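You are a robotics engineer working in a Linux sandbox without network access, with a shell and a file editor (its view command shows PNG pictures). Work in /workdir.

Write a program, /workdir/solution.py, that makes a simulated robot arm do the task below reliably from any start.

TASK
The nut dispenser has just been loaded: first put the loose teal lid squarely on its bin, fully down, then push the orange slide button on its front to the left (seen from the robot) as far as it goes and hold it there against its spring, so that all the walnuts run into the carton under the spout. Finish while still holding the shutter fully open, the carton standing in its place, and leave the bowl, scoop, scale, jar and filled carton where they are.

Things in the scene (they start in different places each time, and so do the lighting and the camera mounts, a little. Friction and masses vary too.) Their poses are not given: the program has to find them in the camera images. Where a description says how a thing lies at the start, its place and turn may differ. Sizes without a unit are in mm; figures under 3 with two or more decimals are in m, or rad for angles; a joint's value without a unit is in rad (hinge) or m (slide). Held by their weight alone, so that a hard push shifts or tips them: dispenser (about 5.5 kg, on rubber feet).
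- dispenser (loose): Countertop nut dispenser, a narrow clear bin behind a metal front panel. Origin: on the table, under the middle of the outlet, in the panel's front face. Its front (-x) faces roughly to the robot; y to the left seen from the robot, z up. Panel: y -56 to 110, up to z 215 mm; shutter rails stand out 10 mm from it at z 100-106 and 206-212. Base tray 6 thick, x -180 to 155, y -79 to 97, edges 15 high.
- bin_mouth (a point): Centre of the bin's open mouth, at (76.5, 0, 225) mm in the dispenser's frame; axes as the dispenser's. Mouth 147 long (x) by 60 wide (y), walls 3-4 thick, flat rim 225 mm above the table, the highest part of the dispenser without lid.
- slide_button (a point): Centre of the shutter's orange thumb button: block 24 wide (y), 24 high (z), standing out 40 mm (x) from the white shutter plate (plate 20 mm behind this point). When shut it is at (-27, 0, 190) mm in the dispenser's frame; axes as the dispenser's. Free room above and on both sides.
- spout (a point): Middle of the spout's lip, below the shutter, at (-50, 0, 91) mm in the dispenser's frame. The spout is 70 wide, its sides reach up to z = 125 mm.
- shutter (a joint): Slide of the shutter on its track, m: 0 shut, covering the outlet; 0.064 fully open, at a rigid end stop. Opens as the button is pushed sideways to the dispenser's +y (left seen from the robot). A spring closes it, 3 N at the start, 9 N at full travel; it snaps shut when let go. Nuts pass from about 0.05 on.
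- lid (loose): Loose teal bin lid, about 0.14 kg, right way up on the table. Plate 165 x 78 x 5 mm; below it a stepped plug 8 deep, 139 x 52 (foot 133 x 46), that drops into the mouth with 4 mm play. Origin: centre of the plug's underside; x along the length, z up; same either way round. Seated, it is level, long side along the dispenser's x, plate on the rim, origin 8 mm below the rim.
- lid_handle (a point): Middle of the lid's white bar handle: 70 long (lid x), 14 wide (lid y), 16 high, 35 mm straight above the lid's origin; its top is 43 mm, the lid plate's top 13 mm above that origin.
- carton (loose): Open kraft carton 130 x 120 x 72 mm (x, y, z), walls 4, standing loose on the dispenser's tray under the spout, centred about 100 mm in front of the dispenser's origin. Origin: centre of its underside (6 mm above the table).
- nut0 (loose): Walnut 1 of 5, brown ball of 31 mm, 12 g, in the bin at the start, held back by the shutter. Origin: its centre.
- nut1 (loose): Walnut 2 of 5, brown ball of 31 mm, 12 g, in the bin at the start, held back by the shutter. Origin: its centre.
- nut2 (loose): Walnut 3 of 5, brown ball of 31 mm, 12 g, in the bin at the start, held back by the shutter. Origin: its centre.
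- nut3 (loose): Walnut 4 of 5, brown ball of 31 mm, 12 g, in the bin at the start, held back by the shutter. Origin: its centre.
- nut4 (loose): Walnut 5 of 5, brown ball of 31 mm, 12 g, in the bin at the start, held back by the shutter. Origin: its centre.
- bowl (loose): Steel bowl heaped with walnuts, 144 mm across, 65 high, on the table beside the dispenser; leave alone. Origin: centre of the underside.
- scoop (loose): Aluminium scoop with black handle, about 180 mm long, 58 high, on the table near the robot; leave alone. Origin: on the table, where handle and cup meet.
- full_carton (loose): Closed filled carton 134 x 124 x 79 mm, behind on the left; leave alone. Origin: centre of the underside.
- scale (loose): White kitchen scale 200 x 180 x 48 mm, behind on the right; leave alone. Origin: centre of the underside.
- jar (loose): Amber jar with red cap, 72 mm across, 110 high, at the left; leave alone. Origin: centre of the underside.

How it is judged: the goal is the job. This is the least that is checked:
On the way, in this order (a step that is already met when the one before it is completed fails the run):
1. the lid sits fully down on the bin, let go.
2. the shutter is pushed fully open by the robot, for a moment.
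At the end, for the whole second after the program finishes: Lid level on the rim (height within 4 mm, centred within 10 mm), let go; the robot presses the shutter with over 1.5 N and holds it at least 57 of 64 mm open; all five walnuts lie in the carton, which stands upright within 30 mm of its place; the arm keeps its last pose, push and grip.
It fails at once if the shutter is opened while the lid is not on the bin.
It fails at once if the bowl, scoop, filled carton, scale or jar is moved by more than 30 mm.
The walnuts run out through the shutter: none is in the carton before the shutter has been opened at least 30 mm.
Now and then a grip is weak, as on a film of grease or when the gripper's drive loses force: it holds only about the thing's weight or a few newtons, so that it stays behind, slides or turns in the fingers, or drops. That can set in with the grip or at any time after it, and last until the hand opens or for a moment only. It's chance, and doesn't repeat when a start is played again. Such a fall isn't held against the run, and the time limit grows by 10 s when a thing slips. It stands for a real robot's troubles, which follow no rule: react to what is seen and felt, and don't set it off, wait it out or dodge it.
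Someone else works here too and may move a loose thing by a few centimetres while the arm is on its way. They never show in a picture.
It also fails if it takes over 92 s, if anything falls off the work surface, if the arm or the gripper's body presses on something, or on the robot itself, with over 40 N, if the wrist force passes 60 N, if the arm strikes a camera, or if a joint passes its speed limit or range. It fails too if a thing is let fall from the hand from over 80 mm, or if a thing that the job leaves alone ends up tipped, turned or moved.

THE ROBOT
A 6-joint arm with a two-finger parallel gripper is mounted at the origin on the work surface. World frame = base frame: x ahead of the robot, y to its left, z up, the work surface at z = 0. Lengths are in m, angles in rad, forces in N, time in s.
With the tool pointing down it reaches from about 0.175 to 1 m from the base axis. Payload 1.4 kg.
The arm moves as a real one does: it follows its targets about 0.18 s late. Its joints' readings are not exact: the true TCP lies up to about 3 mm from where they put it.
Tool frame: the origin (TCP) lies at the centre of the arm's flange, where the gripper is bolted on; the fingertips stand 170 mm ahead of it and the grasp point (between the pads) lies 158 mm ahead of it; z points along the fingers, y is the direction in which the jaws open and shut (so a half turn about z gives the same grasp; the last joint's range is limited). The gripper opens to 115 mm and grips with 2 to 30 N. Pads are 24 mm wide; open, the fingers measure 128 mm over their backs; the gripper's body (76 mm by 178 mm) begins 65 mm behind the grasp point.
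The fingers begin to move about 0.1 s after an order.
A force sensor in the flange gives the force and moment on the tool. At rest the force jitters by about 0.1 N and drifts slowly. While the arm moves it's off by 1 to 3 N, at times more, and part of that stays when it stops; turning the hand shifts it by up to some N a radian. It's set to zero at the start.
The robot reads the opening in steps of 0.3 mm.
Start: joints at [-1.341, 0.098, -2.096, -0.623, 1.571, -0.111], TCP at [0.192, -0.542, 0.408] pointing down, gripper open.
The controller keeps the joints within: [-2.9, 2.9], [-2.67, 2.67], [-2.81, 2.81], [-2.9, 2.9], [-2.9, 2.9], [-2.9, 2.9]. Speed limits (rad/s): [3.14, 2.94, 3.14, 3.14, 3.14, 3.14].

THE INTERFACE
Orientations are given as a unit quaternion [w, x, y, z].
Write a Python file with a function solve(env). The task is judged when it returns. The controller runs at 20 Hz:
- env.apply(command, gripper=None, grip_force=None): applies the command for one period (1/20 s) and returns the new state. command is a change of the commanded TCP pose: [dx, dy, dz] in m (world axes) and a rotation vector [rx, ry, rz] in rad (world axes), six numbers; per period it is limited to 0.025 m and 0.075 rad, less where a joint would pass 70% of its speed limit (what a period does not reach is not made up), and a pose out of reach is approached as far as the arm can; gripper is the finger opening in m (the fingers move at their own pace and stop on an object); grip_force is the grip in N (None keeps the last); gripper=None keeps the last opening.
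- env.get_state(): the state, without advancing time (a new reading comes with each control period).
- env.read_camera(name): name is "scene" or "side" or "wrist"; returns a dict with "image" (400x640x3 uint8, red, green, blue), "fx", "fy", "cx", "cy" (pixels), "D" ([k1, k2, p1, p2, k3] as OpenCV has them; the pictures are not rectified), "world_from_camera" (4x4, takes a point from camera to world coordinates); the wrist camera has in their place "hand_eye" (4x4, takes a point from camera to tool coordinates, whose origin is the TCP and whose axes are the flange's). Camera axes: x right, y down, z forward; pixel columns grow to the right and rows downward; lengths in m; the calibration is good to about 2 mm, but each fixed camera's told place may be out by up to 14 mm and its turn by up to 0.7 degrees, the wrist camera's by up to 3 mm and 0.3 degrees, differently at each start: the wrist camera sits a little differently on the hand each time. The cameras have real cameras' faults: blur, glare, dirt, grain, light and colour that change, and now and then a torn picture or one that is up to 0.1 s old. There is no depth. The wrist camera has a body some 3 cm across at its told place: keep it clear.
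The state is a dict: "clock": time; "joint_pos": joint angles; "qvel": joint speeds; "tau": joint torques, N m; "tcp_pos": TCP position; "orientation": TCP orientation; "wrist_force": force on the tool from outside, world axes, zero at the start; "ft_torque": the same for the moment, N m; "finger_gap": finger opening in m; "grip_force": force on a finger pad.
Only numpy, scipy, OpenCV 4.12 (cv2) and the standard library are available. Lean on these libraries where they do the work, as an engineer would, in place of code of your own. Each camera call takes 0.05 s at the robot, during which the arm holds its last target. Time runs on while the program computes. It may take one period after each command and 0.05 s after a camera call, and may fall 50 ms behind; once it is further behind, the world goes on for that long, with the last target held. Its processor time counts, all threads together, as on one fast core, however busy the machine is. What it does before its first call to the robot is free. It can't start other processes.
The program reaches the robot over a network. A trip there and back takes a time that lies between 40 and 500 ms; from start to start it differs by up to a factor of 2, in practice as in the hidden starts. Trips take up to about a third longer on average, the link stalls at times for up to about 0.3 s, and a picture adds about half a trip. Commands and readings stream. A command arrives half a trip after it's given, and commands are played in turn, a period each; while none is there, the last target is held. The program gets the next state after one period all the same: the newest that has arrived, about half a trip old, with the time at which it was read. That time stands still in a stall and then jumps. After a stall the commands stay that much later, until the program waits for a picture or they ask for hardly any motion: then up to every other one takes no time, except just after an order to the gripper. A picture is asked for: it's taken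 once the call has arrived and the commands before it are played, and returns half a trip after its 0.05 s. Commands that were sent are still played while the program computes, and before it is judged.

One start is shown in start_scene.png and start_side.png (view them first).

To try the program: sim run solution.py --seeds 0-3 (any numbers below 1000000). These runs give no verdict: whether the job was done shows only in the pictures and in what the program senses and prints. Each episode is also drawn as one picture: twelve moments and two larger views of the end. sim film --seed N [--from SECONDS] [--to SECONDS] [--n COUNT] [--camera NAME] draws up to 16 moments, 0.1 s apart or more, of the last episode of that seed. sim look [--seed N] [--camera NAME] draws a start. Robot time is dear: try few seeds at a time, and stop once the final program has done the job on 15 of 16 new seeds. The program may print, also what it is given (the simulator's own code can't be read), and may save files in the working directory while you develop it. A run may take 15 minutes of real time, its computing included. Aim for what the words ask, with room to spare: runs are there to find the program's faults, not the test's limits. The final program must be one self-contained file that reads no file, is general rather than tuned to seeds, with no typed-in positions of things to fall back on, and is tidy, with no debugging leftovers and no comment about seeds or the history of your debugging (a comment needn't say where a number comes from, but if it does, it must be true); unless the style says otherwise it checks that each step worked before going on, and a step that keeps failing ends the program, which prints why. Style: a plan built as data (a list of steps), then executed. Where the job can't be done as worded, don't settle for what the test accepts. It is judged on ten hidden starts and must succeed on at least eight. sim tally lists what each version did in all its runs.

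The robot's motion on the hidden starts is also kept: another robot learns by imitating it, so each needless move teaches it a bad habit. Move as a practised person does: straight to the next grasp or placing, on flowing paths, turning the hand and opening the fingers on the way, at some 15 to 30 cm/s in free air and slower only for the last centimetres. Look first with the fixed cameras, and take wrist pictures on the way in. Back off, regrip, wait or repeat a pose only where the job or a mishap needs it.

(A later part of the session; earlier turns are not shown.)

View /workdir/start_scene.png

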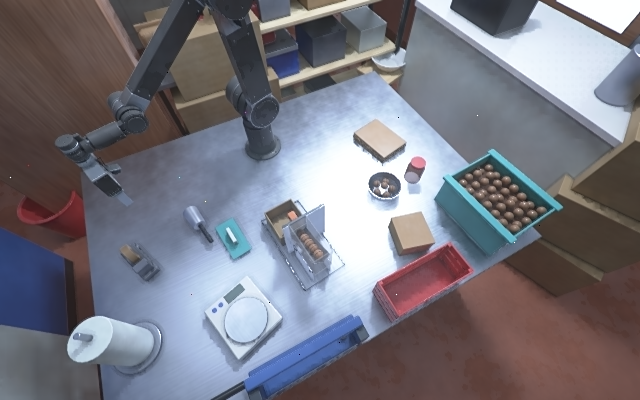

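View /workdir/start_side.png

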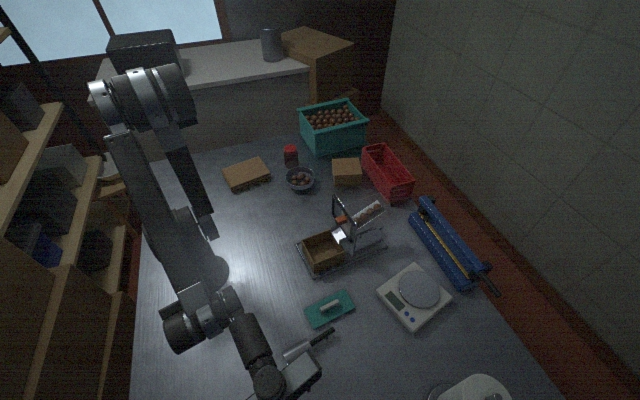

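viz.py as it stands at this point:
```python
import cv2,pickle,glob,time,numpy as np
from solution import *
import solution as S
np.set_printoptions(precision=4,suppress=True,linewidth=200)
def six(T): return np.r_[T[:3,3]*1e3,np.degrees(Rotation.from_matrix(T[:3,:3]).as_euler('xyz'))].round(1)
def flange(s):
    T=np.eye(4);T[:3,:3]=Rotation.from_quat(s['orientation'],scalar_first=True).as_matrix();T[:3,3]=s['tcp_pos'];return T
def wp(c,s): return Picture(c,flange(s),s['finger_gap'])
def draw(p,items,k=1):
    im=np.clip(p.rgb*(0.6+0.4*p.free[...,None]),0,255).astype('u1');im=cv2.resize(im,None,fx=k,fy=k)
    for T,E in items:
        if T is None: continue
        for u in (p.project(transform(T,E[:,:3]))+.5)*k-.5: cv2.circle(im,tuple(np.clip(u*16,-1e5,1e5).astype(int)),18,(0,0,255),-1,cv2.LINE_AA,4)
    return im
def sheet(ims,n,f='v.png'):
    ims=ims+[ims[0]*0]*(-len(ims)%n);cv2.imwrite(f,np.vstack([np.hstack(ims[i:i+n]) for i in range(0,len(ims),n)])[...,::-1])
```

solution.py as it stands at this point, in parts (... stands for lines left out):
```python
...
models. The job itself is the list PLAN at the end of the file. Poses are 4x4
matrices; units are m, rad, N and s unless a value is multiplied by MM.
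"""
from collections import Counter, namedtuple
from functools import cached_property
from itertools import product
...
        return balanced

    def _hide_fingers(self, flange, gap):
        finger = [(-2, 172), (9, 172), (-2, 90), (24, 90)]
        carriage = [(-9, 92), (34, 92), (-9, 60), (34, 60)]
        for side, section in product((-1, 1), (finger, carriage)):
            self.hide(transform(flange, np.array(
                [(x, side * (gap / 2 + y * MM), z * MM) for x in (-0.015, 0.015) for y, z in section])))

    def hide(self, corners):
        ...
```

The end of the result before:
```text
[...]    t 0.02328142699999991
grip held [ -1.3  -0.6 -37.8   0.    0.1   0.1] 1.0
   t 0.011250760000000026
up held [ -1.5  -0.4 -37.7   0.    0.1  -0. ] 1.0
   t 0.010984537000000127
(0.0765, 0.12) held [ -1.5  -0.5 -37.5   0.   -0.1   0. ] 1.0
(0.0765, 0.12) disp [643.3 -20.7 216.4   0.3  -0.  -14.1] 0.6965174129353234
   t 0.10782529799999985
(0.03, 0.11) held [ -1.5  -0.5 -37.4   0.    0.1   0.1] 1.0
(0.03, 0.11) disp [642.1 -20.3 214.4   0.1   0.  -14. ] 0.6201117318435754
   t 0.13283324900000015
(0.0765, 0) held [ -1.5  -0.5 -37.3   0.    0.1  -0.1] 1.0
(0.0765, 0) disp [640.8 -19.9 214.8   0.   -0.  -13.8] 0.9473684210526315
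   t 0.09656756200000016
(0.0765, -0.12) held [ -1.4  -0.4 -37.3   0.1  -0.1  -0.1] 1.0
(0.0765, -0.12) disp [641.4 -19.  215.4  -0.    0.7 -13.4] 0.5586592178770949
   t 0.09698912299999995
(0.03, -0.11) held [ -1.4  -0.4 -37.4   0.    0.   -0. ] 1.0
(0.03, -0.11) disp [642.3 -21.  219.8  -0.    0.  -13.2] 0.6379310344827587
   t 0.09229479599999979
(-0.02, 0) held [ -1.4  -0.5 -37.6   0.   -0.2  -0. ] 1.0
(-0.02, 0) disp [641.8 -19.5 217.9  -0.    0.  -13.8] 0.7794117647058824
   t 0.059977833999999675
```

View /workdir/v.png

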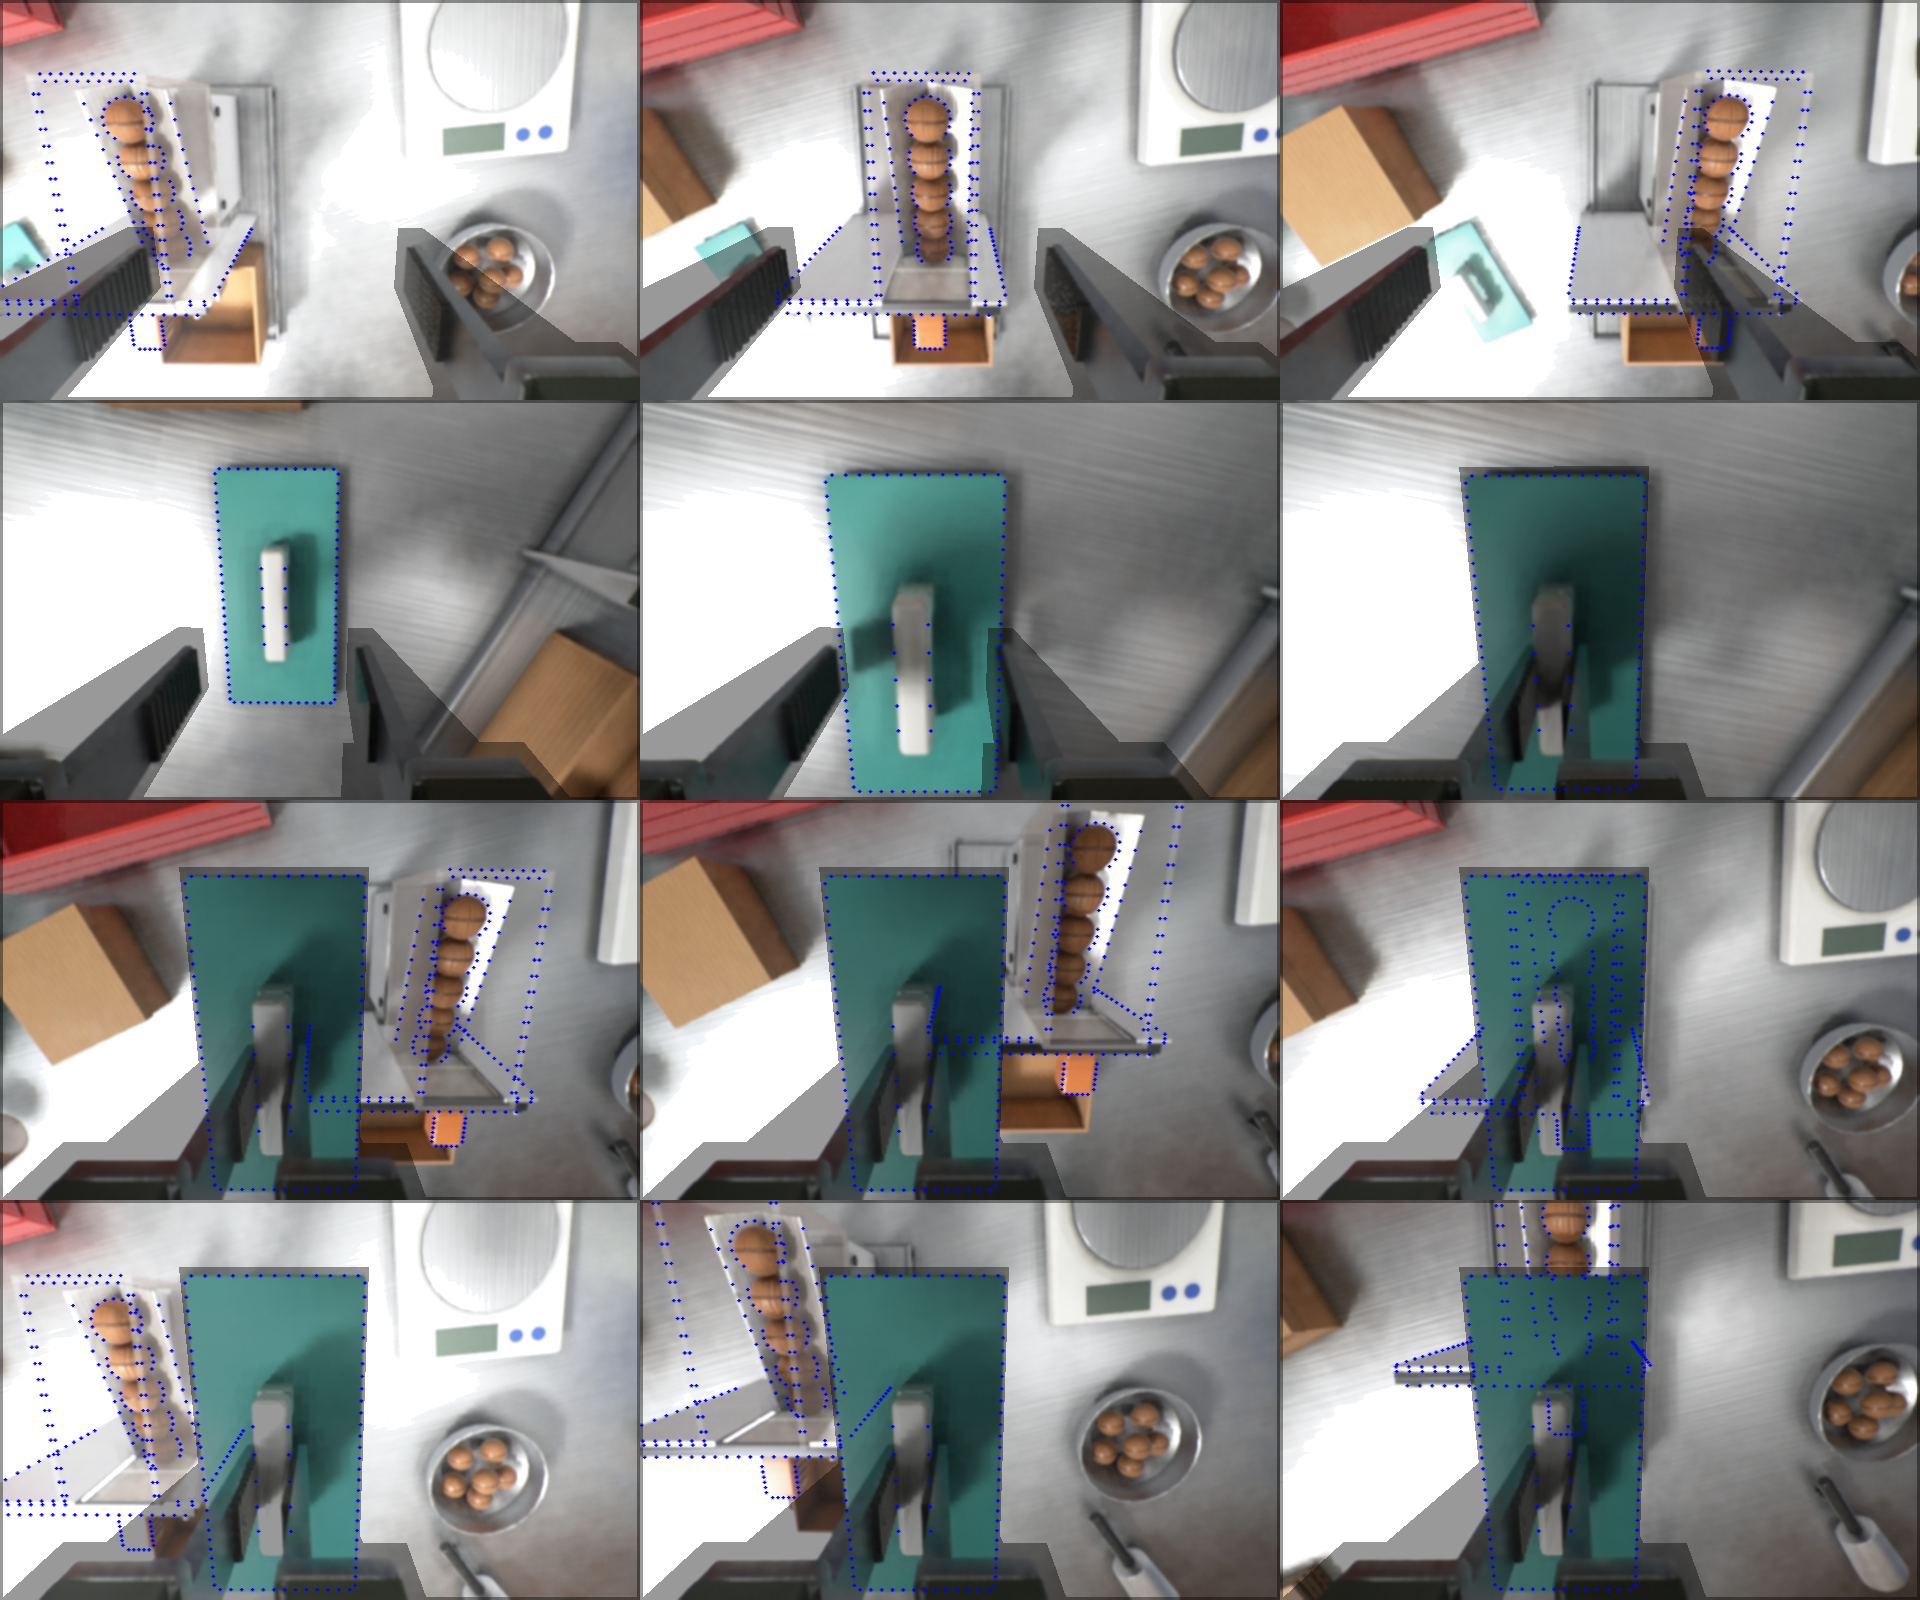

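```bash
cd /workdir; python3 - <<'E'
s=open('solution.py').read()
s=s.replace("[(-2, 172), (9, 172), (-2, 90), (24, 90)]","[(-2, 170), (7, 170), (-2, 90), (14, 90)]").replace("[(-9, 92), (34, 92), (-9, 60), (34, 60)]","[(-2, 92), (40, 92), (-2, 60), (40, 60)]").replace("(-0.015, 0.015) for y","(-0.013, 0.013) for y")
s+='''

# ---------------------------------------------------------------- the arm

class StepFailed(Exception):
    """A step's check did not pass."""


class Arm:
    """Moves the hand frame: origin at the grasp point, z up, y along the jaws' travel."""

    FLANGE_TO_HAND = pose(z=GRASP_AHEAD) @ HAND_DOWN
    TURN_RADIUS = 0.26  # a radian of turning takes as long as this much travel
    EASING = np.hanning(10)[1:-1] / np.hanning(10).sum()

    def __init__(self, env):
        self.env = env
        self.state = env.get_state()
        self.target = self.hand
        self.forces = deque([np.array(self.state["wrist_force"])], maxlen=3)

    @property
    def flange(self):
        turn = Rotation.from_quat(self.state["orientation"], scalar_first=True)
        return pose(*self.state["tcp_pos"], *turn.as_rotvec())

    @property
    def hand(self):
        return self.flange @ self.FLANGE_TO_HAND

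    @property
    def gap(self):
        return self.state["finger_gap"]

    @property
    def force(self):
        return np.mean(self.forces, 0)

    def command(self, target, opening=None):
        turn = Rotation.from_matrix(target[:3, :3] @ self.target[:3, :3].T).as_rotvec()
        self.state = self.env.apply(np.r_[target[:3, 3] - self.target[:3, 3], turn], gripper=opening,
                                    grip_force=None if opening is None else GRIP_FORCE)
        self.target = target
        self.forces.append(np.array(self.state["wrist_force"]))

    def hold(self, seconds, opening=None, until=lambda: False):
        for tick in range(round(seconds / PERIOD)):
            self.command(self.target, opening if tick == 0 else None)
            if until():
                return True
        return False

    def move(self, path, speed=0.28, end_speed=0.08, opening=None, open_from=0.0, stop=lambda: False):
        """Follow a path smoothly, ordering the finger opening once the share `open_from` of
        it is done. Returns False, after braking, if `stop` cut the move short."""
        points, turns = path
        steps = np.maximum(norm(np.diff(points, axis=0), axis=1),
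                           self.TURN_RADIUS * (turns[1:] * turns[:-1].inv()).magnitude()) + 1e-9
        remaining = steps[::-1].cumsum()[::-1]
        times = np.r_[0, np.cumsum(steps / np.minimum(speed, end_speed + 3 * remaining))]
        ticks = np.minimum(np.arange(0, times[-1] + len(self.EASING) * PERIOD, PERIOD), times[-1])
        ticks = np.clip(np.convolve(ticks, self.EASING)[1:len(ticks)], 0, times[-1])
        turn_at = Slerp(times, turns)

        def pose_at(time):
            return pose(*(np.interp(time, times, axis) for axis in points.T), *turn_at(time).as_rotvec())

        order_at = np.searchsorted(ticks, open_from * times[-1])
        for index, (time, pace) in enumerate(zip(ticks, np.diff(ticks, prepend=0))):
            self.command(pose_at(time), opening if index == order_at else None)
            if stop():
                for run_out in (0.65, 1.0, 1.15):
                    self.command(pose_at(min(time + run_out * pace, times[-1])))
                return False
        return True

    def press(self, direction, unloaded, force, travel, speed):
        """Creep along a direction until it is resisted by `force`; False if the travel runs out."""
        for _ in range(round(travel / speed / PERIOD)):
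            if (unloaded - self.force) @ direction > force:
                return True
            self.command(pose(*direction * speed * PERIOD) @ self.target)
        return False

    def wrist_picture(self):
        self.hold(0.2)
        self.hold(0.6, until=lambda: norm(self.hand[:3, 3] - self.target[:3, 3]) < 0.005)
        shot = self.env.read_camera("wrist")
        self.state = self.env.get_state()
        return Picture(shot, self.flange, self.gap)

    def fixed_pictures(self):
        return [Picture(self.env.read_camera(name)) for name in ("scene", "side")]


def arc(start, goal, crest=None, plunge=0.0):
    """A path that leaves upward and arrives downward, drawn toward the height `crest`,
    with its last `plunge` metres straight along the fingers."""
    first, last = start[:3, 3], transform(goal, UP * plunge)
    crest = max(first[2], last[2]) if crest is None else crest
    controls = np.array([first, [*first[:2], crest], [*last[:2], crest], last])
    share = np.linspace(0, 1, 60)
    points = np.r_[BPoly(controls[:, None], [0, 1])(share), np.linspace(last, goal[:3, 3], 9)[1:]]
    turned = 0.5 - 0.5 * np.cos(np.pi * np.clip((share - 0.06) / 0.84, 0, 1))
    return points, Slerp([0, 1], Rotation.from_matrix([start[:3, :3], goal[:3, :3]]))(np.r_[turned, np.ones(8)])


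def line(start, goal):
    share = np.linspace(0, 1, 30)
    return (np.linspace(start[:3, 3], goal[:3, 3], 30),
            Slerp([0, 1], Rotation.from_matrix([start[:3, :3], goal[:3, :3]]))(share))


HAND_POINTS = np.r_[grid([0], [-0.045, 0, 0.045], [-0.012]).reshape(-1, 3),
                    grid([-0.038, 0.038], np.linspace(-0.089, 0.089, 5), [0.065]).reshape(-1, 3),
                    [(0.088, -0.02, 0.125)]]
CARRIED_POINTS = grid(np.linspace(-0.083, 0.083, 7), [-0.039, 0.039], [-0.04]).reshape(-1, 3)
DISPENSER_BOXES = np.array([[(-12, -56, 0), (4, 110, 215)], [(-50, -35, 0), (155, 35, 225)],
                            [(-180, -65, 0), (0, 65, 80)]]) * MM


def arc_past(dispenser, start, goal, body):
    """The lowest arc on which the body's points keep clear of the dispenser."""
    for lift in np.arange(0, 0.3, 0.03):
        points, turns = arc(start, goal, max(start[2, 3], goal[2, 3]) + lift)
        swept = transform(inv(dispenser), points[:, None] + body @ turns.as_matrix().transpose(0, 2, 1))
        room = np.min([norm(swept - np.clip(swept, *box), axis=2).min(1) for box in DISPENSER_BOXES], 0)
        if room.min() >= min(0.05, 0.75 * room[0], 0.75 * room[-1]):
            break
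    return points, turns


# ---------------------------------------------------------------- the job

GRIP_FORCE = 25.0
OPEN = 0.07
GRASP = pose(z=0.038)   # the hand in the lid's frame
HOVER = pose(z=0.10)
PUSH_X, PUSH_Z = -0.031, 0.193  # the fingers' line along the button's travel
PUSH_START, PUSH_END = -0.034, 0.045


class Job:
    """The steps, and what they have found out so far."""

    def __init__(self, env):
        self.arm = Arm(env)
        self.dispenser = self.lid = self.lid_in_hand = self.unloaded = None

    def lid_lost(self):
        return self.arm.gap < HANDLE_WIDTH - 0.005

    def survey(self):
        pictures = self.arm.fixed_pictures()
        dispenser, lid = locate_dispenser(pictures), locate_lid(pictures, [0.0])
        if dispenser.score < 0.35:
            raise StepFailed("the dispenser is not in sight")
        if lid.score < 0.1:
            raise StepFailed("the lid is not in sight")
        self.dispenser, self.lid = dispenser.pose, lid.pose

    def reach_lid(self):
        arm = self.arm
        guess = facing(self.lid, self.dispenser)
        arm.move(arc_past(self.dispenser, arm.target, guess @ HOVER, HAND_POINTS), opening=OPEN)
        lid = measure_lid(arm.wrist_picture(), guess)
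        if lid.score < 0.55:
            raise StepFailed("the lid is not under the hand")
        self.lid = facing(lid.pose, arm.target)

    def grasp_lid(self):
        arm = self.arm
        above, unloaded = arm.target, arm.force
        arrived = arm.move(arc(above, self.lid @ GRASP, plunge=0.025), speed=0.15, end_speed=0.03,
                           stop=lambda: norm(arm.force - unloaded) > 12)
        if arrived:
            arm.hold(1.5, opening=0.0, until=lambda: arm.gap < HANDLE_WIDTH + 0.002)
            arm.hold(0.1)
        if not arrived or abs(arm.gap - HANDLE_WIDTH) > 0.004:
            arm.move(line(arm.target, above), opening=OPEN)
            raise StepFailed("the fingers missed the handle" if arrived else "the hand met something")
        self.lid_in_hand = inv(GRASP)

    def carry_lid(self):
        """Bring the lid beside the bin, where the wrist camera sees past it, and measure both."""
        arm = self.arm
        side = 0.115 if (inv(self.dispenser) @ arm.target)[1, 3] > -0.02 else -0.115
        view = self.dispenser @ pose(0.065, side, 0.305)
        if not arm.move(arc_past(self.dispenser, arm.target, view, np.r_[HAND_POINTS, CARRIED_POINTS]),
                        stop=self.lid_lost):
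            raise StepFailed("the lid slipped out of the fingers")
        for _ in range(3):
            picture = arm.wrist_picture()
            lid = measure_held_lid(picture, arm.hand @ self.lid_in_hand)
            if self.lid_lost():
                raise StepFailed("the lid slipped out of the fingers")
            picture.hide(transform(lid.pose, PLATE_CORNERS * 1.04))
            dispenser = measure_open_dispenser(picture, self.dispenser)
            if lid.score > 0.6 and dispenser.score > 0.4:
                self.lid_in_hand, self.dispenser = inv(arm.hand) @ lid.pose, dispenser.pose
                return
        raise StepFailed("the lid and the bin could not be measured")

    def seat_lid(self):
        arm = self.arm
        unloaded = arm.force
        seated = self.dispenser @ SEAT @ inv(self.lid_in_hand)
        arm.move(arc(arm.target, pose(z=0.002) @ seated, plunge=0.014), speed=0.2, end_speed=0.01,
                 stop=lambda: self.lid_lost() or (arm.force - unloaded)[2] > 8)
        touched = not self.lid_lost() and arm.press(-UP, unloaded, 5, 0.014, 0.012)
        height = arm.hand[2, 3] - seated[2, 3]
        print("seat", touched, height)
        arm.hold(1.0, opening=0.04, until=lambda: arm.gap > HANDLE_WIDTH + 0.004)

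    def check_lid(self):
        """Look back at the lid on the way to the button."""
        arm = self.arm
        arm.move(arc(arm.target, self.dispenser @ pose(0.0, PUSH_START, 0.295), crest=0.31), speed=0.2,
                 opening=0.0, open_from=0.6)
        picture = arm.wrist_picture()
        lid = fit_edges(picture, self.dispenser @ SEAT, LID_EDGES, LID_PIVOT, LID_LOOSE, (20, 10, 5))
        picture.hide(transform(lid.pose, PLATE_CORNERS * 1.03))
        dispenser = fit_dispenser(picture, self.dispenser, FRONT_EDGES)
        self.dispenser = dispenser.pose

    def open_shutter(self):
        arm = self.arm
        left = self.dispenser[:3, 1]
        arm.move(arc(arm.target, self.dispenser @ pose(PUSH_X, PUSH_START, PUSH_Z), plunge=0.055), speed=0.2)
        self.unloaded = arm.force
        arm.move(line(arm.target, self.dispenser @ pose(PUSH_X, PUSH_END - 0.004, PUSH_Z)), speed=0.08,
                 end_speed=0.015)
        arm.press(left, self.unloaded, 13, 0.014, 0.006)
        arm.hold(2.0)
        arm.wrist_picture(); arm.fixed_pictures()


def solve(env):
    job = Job(env)
    for name in "survey reach_lid grasp_lid carry_lid seat_lid check_lid open_shutter".split():
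        getattr(job, name)()
'''
s=s.replace("Counter, namedtuple","Counter, deque, namedtuple")
open('solution.py','w').write(s)
E
cat > tail.py <<'E'

import pickle as _pk, time as _tm
_solve=solve
def _six(T): return None if T is None else np.r_[T[:3,3]*1e3,np.degrees(Rotation.from_matrix(T[:3,:3]).as_euler('xyz'))].round(1)
def solve(env):
    np.set_printoptions(suppress=True,linewidth=200)
    rec=dict(log=[],pics=[],calls=[],steps=[]);cur=['']
    class E:
        def get_state(s): return env.get_state()
        def apply(s,c,gripper=None,grip_force=None):
            st=env.apply(c,gripper=gripper,grip_force=grip_force);rec['log'].append((cur[0],c,gripper,st));return st
        def read_camera(s,n):
            c=env.read_camera(n);rec['pics'].append((cur[0],n,c,env.get_state()));return c
    G=globals();old=[]
    def wf(n):
        f=G[n]
        def w(*a,**k):
            r=f(*a,**k);rec['calls'].append((n,len(rec['pics'])-1,a[1:],tuple(r) if isinstance(r,tuple) else r))
            print('    ',n,*((_six(r.pose),round(float(r.score),2)) if isinstance(r,Fit) else (r,)));return r
        old.append((n,f));G[n]=w
    for n in 'locate_dispenser locate_lid measure_lid measure_held_lid measure_open_dispenser measure_closed_dispenser measure_placed_lid nuts_in_bin'.split():
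        if n in G: wf(n)
    _i=Job.__init__
    def ws(job,n):
        f=getattr(job,n)
        def w():
            cur[0]=n;print(round(env.get_state()['clock'],2),n)
            try: return f()
            finally: rec['steps'].append((n,job.dispenser,job.lid,job.lid_in_hand))
        setattr(job,n,w)
    def init(job,e):
        _i(job,e)
        for n in "survey reach_lid grasp_lid carry_lid measure_bin seat_lid release_lid check_lid reach_button open_shutter let_nuts_out find_lid_again change_view lift_lid back_off".split():
            if hasattr(job,n): ws(job,n)
    Job.__init__=init
    try: _solve(E())
    finally:
        Job.__init__=_i;G.update(old)
        f=f'd/r_{_tm.time_ns()}.pkl';_pk.dump(rec,open(f,'wb'));print('REC',f)
E
cat > go.sh <<'E'
#!/bin/bash
cat solution.py $2 tail.py > dev.py
sim run dev.py --seeds $1 | tee last.txt
awk '/^seed [0-9]+:/{s=$2+0} /REC /{system("mv "$2" d/s"s".pkl")}' last.txt
E
chmod +x go.sh; ./go.sh 1-2
```

```text
seed 1: ran (23.5 s, 0.31 s of it while the program computed)
  peaks (forces smoothed over 0.04 s; joint_speed as a share of its limit): {'wrist_N': 21.61, 'joint_speed': 0.41}
  printed:
    0.0 survey
         locate_dispenser [530.3  74.7   0.    0.    0.   14.1] 1.0
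         locate_lid [512.5 456.    0.    0.    0.  148.8] 1.74
    0.82 reach_lid
         measure_lid [488.5 462.4  -2.8  -0.    0.7 -30.9] 1.0
    5.93 grasp_lid
    7.92 carry_lid
         measure_held_lid [566.5 205.2 268.2   0.   -0.2  14.2] 1.0
         measure_open_dispenser [519.3  86.9  -1.3   0.5  -0.   14.8] 0.67
    10.75 seat_lid
    seat True -0.0007434581010212216
    13.6 check_lid
    15.29 open_shutter
    REC d/r_1799215519042092193.pkl
seed 2: ran (22.17 s, 0.21 s of it while the program computed)
  peaks (forces smoothed over 0.04 s; joint_speed as a share of its limit): {'wrist_N': 22.04, 'joint_speed': 0.3}; upsets: ['lid was moved 19 mm at 2.4 s']
  printed:
    0.0 survey
         locate_dispenser [581.3 -22.    0.    0.    0.  -12.2] 1.23
         locate_lid [ 393.3 -389.4    0.     0.     0.    18.6] 1.91
    0.63 reach_lid
         measure_lid [ 406.  -413.    -3.5   -0.     0.    19.4] 1.0
    3.48 grasp_lid
    5.42 carry_lid
         measure_held_lid [ 619.6 -148.7  267.9   -0.     0.2  -12.4] 1.0
         measure_open_dispenser [571.2 -28.6  -3.5   0.   -0.6 -12.7] 0.6
    8.4 seat_lid
    seat True -0.0003492171433494562
    11.2 check_lid
    12.91 open_shutter
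    REC d/r_1799215517705329655.pkl
seed 1 drawn, picture: /workdir/pics/film_6_1.png
seed 2 drawn, picture: /workdir/pics/film_6_2.png
2 run
```

View /workdir/pics/film_6_1.png

```bash
cd /workdir; cat > tr.py <<'E'
from viz import *
import sys
r=pickle.load(open(f'd/s{sys.argv[1]}.pkl','rb'));D=r['steps'][-1][1]
P=np.array(r['pics'][0][3]['tcp_pos'])
for i,(n,c,g,s) in enumerate(r['log']):
    P=P+c[:3]
    if float(sys.argv[2])<s['clock']<float(sys.argv[3]) and i%int(sys.argv[4])==0: print(n,s['clock'],(transform(inv(D),P-[0,0,.158])*1e3).round(1),(transform(inv(D),np.array(s['tcp_pos'])-[0,0,.158])*1e3).round(1),(np.array(s['wrist_force'])@D[:3,:3]).round(1),round(s['finger_gap']*1e3,1),round(s['grip_force']))
E
python3 tr.py 1 6.8 8.6 2; python3 tr.py 1 12.2 14.2 2;  python3 tr.py 1 16 21.6 2; python3 -c "
from viz import *
ims=[]
for s in (1,2):
    r=pickle.load(open(f'd/s{s}.pkl','rb'))
    ims+=[c['image'] if n=='wrist' else cv2.resize(c['image'][150:283,230:443],(640,400),interpolation=2) for _,n,c,_ in r['pics'][2:]]
sheet(ims,3)"; sim tally
```

View /workdir/v.png

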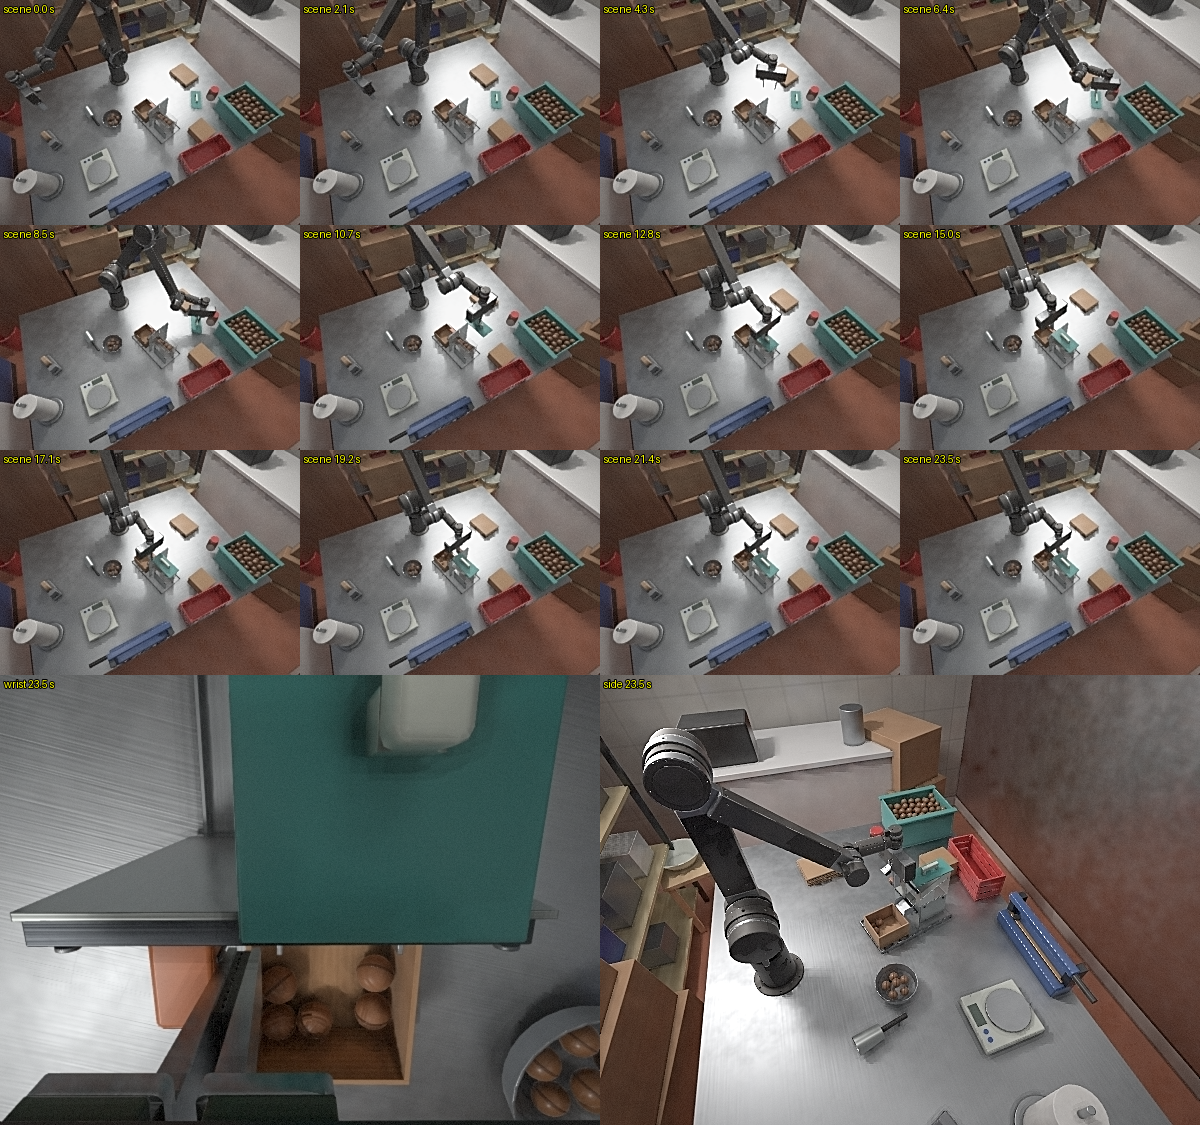

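```text
grasp_lid 6.8667 [ 69.4 369.4  36.3] [ 70.  369.4  63.2] [ 3.3  2.7 -0. ] 69.9 0
grasp_lid 6.9667 [ 69.4 369.4  34.9] [ 69.5 369.4  52.4] [2.2 2.7 0.9] 69.9 0
grasp_lid 7.0333 [ 69.4 369.4  34.7] [ 69.2 369.2  46.9] [ 2.6  1.9 -0.4] 69.9 0
grasp_lid 7.15 [ 69.4 369.4  34.7] [ 69.3 369.2  40.6] [2.3 2.8 0.4] 69.9 0
grasp_lid 7.2583 [ 69.4 369.4  34.7] [ 69.5 369.3  37.4] [2.  1.9 0.1] 69.9 0
grasp_lid 7.3667 [ 69.4 369.4  34.7] [ 69.5 369.5  36.1] [1.8 1.9 0.9] 69.9 0
grasp_lid 7.4667 [ 69.4 369.4  34.7] [ 69.5 369.5  35.9] [1.9 1.8 0.8] 63.4 0
grasp_lid 7.5667 [ 69.4 369.4  34.7] [ 69.5 369.6  35.9] [1.6 2.2 0.6] 49.0 0
grasp_lid 7.6333 [ 69.4 369.4  34.7] [ 69.5 369.6  35.8] [2.  2.2 0.5] 38.5 0
grasp_lid 7.7667 [ 69.4 369.4  34.7] [ 69.4 369.5  35.5] [ 2.2 -0.3  0.4] 17.2 0
grasp_lid 7.85 [ 69.4 369.4  34.7] [ 69.5 369.6  35.4] [1.7 1.9 2. ] 13.9 25
carry_lid 7.9583 [ 69.4 369.4  35. ] [ 69.5 369.6  35.4] [1.7 1.6 1.5] 13.9 25
carry_lid 8.0667 [ 69.4 369.4  40.7] [ 69.5 369.6  35.4] [1.8 1.9 2.2] 13.9 25
carry_lid 8.15 [ 69.5 368.9  57.7] [ 69.5 369.6  35.4] [1.7 1.8 2.6] 13.9 25
carry_lid 8.2667 [ 69.5 366.7  83.6] [ 69.5 369.6  35.4] [1.7 1.8 2.1] 13.9 25
carry_lid 8.3333 [ 69.7 361.8 111.1] [ 69.5 369.6  35.4] [2.9 2.1 0. ] 13.9 25
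carry_lid 8.4583 [ 69.9 354.3 138.1] [ 69.1 369.4  39.9] [ 2.3  2.3 -3.3] 13.9 25
carry_lid 8.5667 [ 70.2 343.8 164. ] [ 68.8 369.2  57.3] [ 2.3  2.3 -3.6] 13.9 25
seat_lid 12.2833 [ 77.2  -3.7 258.6] [ 77.2  -3.1 265.6] [ 2.6  5.4 -1.2] 13.9 25
seat_lid 12.375 [ 77.2  -3.7 258.6] [ 77.2  -3.2 263.3] [ 2.3  5.  -1.6] 13.9 25
seat_lid 12.4833 [ 77.2  -3.8 257.4] [ 77.2  -3.4 261.2] [ 2.2  5.6 -0.7] 13.9 25
seat_lid 12.5917 [ 77.2  -3.8 256.2] [ 77.2  -3.5 259.9] [ 3.   6.2 -0.7] 13.9 25
seat_lid 12.7 [ 77.2  -3.8 255. ] [ 77.2  -3.6 259.4] [ 2.5  5.9 -0.3] 13.9 25
seat_lid 12.7833 [ 77.2  -3.8 253.8] [ 77.2  -3.6 259.2] [ 2.2  6.  -0.6] 13.9 25
seat_lid 12.9 [ 77.2  -3.8 252.6] [ 77.2  -3.7 258.2] [ 3.4  5.8 -1. ] 13.9 25
seat_lid 12.9833 [ 77.2  -3.8 251.4] [ 77.2  -3.7 257. ] [ 3.   4.8 -1.2] 13.9 25
seat_lid 13.0917 [ 77.2  -3.8 250.2] [ 77.3  -3.7 256. ] [2.  6.  3.1] 13.9 25
seat_lid 13.2 [ 77.2  -3.8 249. ] [ 77.6  -3.8 255.8] [0.  5.6 7.7] 13.9 25
seat_lid 13.3 [ 77.2  -3.8 249. ] [ 77.8  -3.8 255.8] [-0.2  6.6 11. ] 13.9 25
seat_lid 13.3917 [ 77.2  -3.8 249. ] [ 78.1  -3.9 255.7] [-1.   6.4 13.8] 13.9 25
seat_lid 13.5 [ 77.2  -3.8 249. ] [ 78.3  -3.9 255.7] [-7.   7.5 21.4] 13.9 25
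seat_lid 13.6 [ 77.2  -3.8 249. ] [ 77.7  -3.9 252.7] [2.7 4.7 0.8] 20.3 0
check_lid 13.6917 [ 77.1  -3.8 250.4] [ 77.   -3.8 249.3] [ 2.9  5.5 -0.5] 33.6 0
check_lid 13.7917 [ 76.6  -4.  258.2] [ 77.   -3.8 248.6] [ 3.2  5.8 -0.3] 39.1 0
check_lid 13.8917 [ 72.7  -5.5 273.6] [ 77.   -3.8 248.6] [ 3.1  5.7 -0.5] 40.0 0
check_lid 13.9833 [ 62.2  -9.8 289.6] [ 77.   -3.8 248.6] [3.  5.9 0.1] 40.0 0
check_lid 14.0917 [ 46.8 -16.3 300.5] [ 77.   -3.8 249.8] [ 3.1  5.8 -0.3] 40.0 0
check_lid 14.1917 [ 29.4 -23.7 305.6] [ 76.3  -4.2 256.7] [4.3 4.7 0.4] 40.0 0
open_shutter 16.1 [-31.  -34.2 200.3] [-24.8 -34.  276.7] [1.4 4.7 0.1] 0.3 0
open_shutter 16.2 [-31.  -34.2 194.7] [-30.2 -33.7 259.4] [1.5 6.  0.9] 0.3 0
open_shutter 16.3 [-31.  -34.2 193.1] [-31.5 -33.8 239.9] [2.9 6.5 0.4] 0.3 0
open_shutter 16.4 [-31.  -34.1 193. ] [-31.7 -34.  221. ] [2.6 5.7 0.2] 0.3 0
open_shutter 16.475 [-31.  -32.5 193. ] [-31.9 -34.  209.5] [ 1.8  5.7 -1.2] 0.3 0
open_shutter 16.6 [-31.  -27.6 193. ] [-31.9 -34.1 198.1] [ 2.5  5.6 -0.2] 0.3 0
open_shutter 16.7 [-31.  -20.2 193. ] [-31.5 -34.3 195.3] [2.  5.4 0.4] 0.3 0
open_shutter 16.7917 [-31.  -12.2 193. ] [-31.2 -34.2 195.2] [2.2 5.1 0.4] 0.3 0
open_shutter 16.9 [-31.   -4.2 193. ] [-31.  -31.8 195. ] [ 2.9  4.7 -0. ] 0.3 0
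open_shutter 16.9917 [-31.    3.8 193. ] [-31.  -27.4 194.1] [2.2 4.7 0.6] 0.3 0
open_shutter 17.0917 [-31.   11.8 193. ] [-30.9 -20.6 193.5] [2.  0.9 0.3] 0.3 2
open_shutter 17.2 [-31.   19.8 193. ] [-30.9 -12.3 193.5] [ 4.1  0.7 -2.9] 0.3 2
open_shutter 17.2917 [-31.   26.9 193. ] [-30.9  -5.  193.4] [ 6.  -1.4 -4.1] 0.3 3
open_shutter 17.4 [-31.   32.1 193. ] [-30.9   3.6 193.4] [ 6.2 -2.1 -4.8] 0.3 3
open_shutter 17.5 [-31.  36. 193.] [-30.9  11.5 193.3] [ 7.3 -2.4 -5.6] 0.3 3
open_shutter 17.6 [-31.   38.7 193. ] [-30.9  19.2 193.3] [ 7.1 -2.5 -4.5] 0.3 4
open_shutter 17.6917 [-31.   40.2 193. ] [-30.9  25.3 193.3] [ 7.7 -2.5 -5.8] 0.3 4
open_shutter 17.8 [-31.   40.8 193. ] [-30.9  31.1 193.3] [ 7.5 -3.4 -5.4] 0.3 4
open_shutter 17.9 [-31.   40.8 193. ] [-30.9  35.  193.3] [ 8.3 -3.9 -6. ] 0.3 4
open_shutter 18.0 [-31.   41.4 193. ] [-30.9  37.7 193.3] [ 5.5 -4.2 -4. ] 0.3 5
open_shutter 18.1 [-31.  42. 193.] [-31.   39.2 193.4] [ 3.8 -4.5 -2.3] 0.3 5
open_shutter 18.2 [-31.   42.6 193. ] [-31.   39.9 193.5] [ 3.  -4.9 -0.8] 0.3 5
open_shutter 18.2917 [-31.   43.2 193. ] [-31.   40.3 193.5] [ 2.6 -5.1 -0.7] 0.3 5
open_shutter 18.4 [-31.   43.8 193. ] [-31.   40.8 193.5] [ 2.6 -5.1 -0.6] 0.3 5
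open_shutter 18.4917 [-31.   44.4 193. ] [-31.   41.3 193.5] [ 1.9 -4.7 -0.4] 0.3 5
open_shutter 18.5917 [-31.  45. 193.] [-31.   41.9 193.5] [ 2.5 -5.3 -1.1] 0.3 5
open_shutter 18.7 [-31.   45.6 193. ] [-31.   42.2 193.5] [ 3.7 -8.2 -1.5] 0.3 6
open_shutter 18.7917 [-31.   45.9 193. ] [-31.   42.5 193.6] [  3.8 -10.2  -2.2] 0.3 7
open_shutter 18.9 [-31.   45.9 193. ] [-31.   42.8 193.6] [  4.4 -12.7  -2.4] 0.3 8
open_shutter 18.9917 [-31.   45.9 193. ] [-31.   43.1 193.6] [  4.9 -14.5  -3.2] 0.3 9
open_shutter 19.1 [-31.   45.9 193. ] [-31.   43.6 193.6] [  3.6 -12.3  -2.5] 0.3 8
open_shutter 19.2 [-31.   45.9 193. ] [-31.   43.9 193.6] [  3.1 -12.9  -2. ] 0.3 9
open_shutter 19.2917 [-31.   45.9 193. ] [-31.   44.  193.6] [  3.4 -13.   -2.4] 0.3 9
open_shutter 19.3833 [-31.   45.9 193. ] [-31.   44.  193.6] [  3.2 -13.2  -2.1] 0.3 9
open_shutter 19.4917 [-31.   45.9 193. ] [-31.   44.  193.6] [  3.6 -13.3  -2.1] 0.3 9
open_shutter 19.5917 [-31.   45.9 193. ] [-31.   44.  193.6] [  3.3 -13.4  -2.2] 0.3 9
open_shutter 19.7 [-31.   45.9 193. ] [-31.   44.  193.6] [  3.4 -13.4  -2.1] 0.3 9
open_shutter 19.8 [-31.   45.9 193. ] [-31.   44.  193.6] [  3.3 -13.4  -2. ] 0.3 9
open_shutter 19.9 [-31.   45.9 193. ] [-31.   44.  193.6] [  3.2 -13.1  -2.5] 0.3 9
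open_shutter 20.0 [-31.   45.9 193. ] [-31.   44.  193.6] [  3.4 -13.   -2.3] 0.3 9
open_shutter 20.1 [-31.   45.9 193. ] [-31.   44.  193.6] [  3.3 -13.3  -2.5] 0.3 9
open_shutter 20.2 [-31.   45.9 193. ] [-31.   44.  193.6] [  3.3 -13.2  -2. ] 0.3 9
open_shutter 20.2833 [-31.   45.9 193. ] [-31.   44.  193.6] [  3.1 -13.2  -2.2] 0.3 9
open_shutter 20.4 [-31.   45.9 193. ] [-31.   44.  193.6] [  3.1 -13.5  -2.2] 0.3 9
open_shutter 20.4917 [-31.   45.9 193. ] [-31.   44.  193.6] [  3.4 -13.2  -2.1] 0.3 9
open_shutter 20.6 [-31.   45.9 193. ] [-31.   44.  193.6] [  3.1 -12.9  -2.3] 0.3 9
open_shutter 20.7 [-31.   45.9 193. ] [-31.   44.  193.6] [  3.3 -13.2  -2.2] 0.3 9
open_shutter 20.8 [-31.   45.9 193. ] [-31.   44.  193.6] [  3.3 -13.4  -2.4] 0.3 9
open_shutter 20.8917 [-31.   45.9 193. ] [-31.   44.  193.6] [  3.2 -13.1  -2.3] 0.3 9
open_shutter 20.9917 [-31.   45.9 193. ] [-31.   44.  193.6] [  3.4 -13.4  -2.5] 0.3 9
version 1, probe0.py: 2 runs, on seeds 0-1; peak wrist force 0 N, highest fall 0 mm, largest shift of a thing to be left alone 0 mm
version 2, probe1.py: 1 runs, on seeds 0; peak wrist force 0 N, highest fall 0 mm, largest shift of a thing to be left alone 0 mm
version 3, probe1.py: 1 runs, on seeds 0; peak wrist force 6 N, highest fall 0 mm, largest shift of a thing to be left alone 0 mm
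version 4, dev.py: 2 runs, on seeds 1-2; peak wrist force 22 N, highest fall 65 mm, largest shift of a thing to be left alone 8 mm
The program as it stands hasn't run.
```

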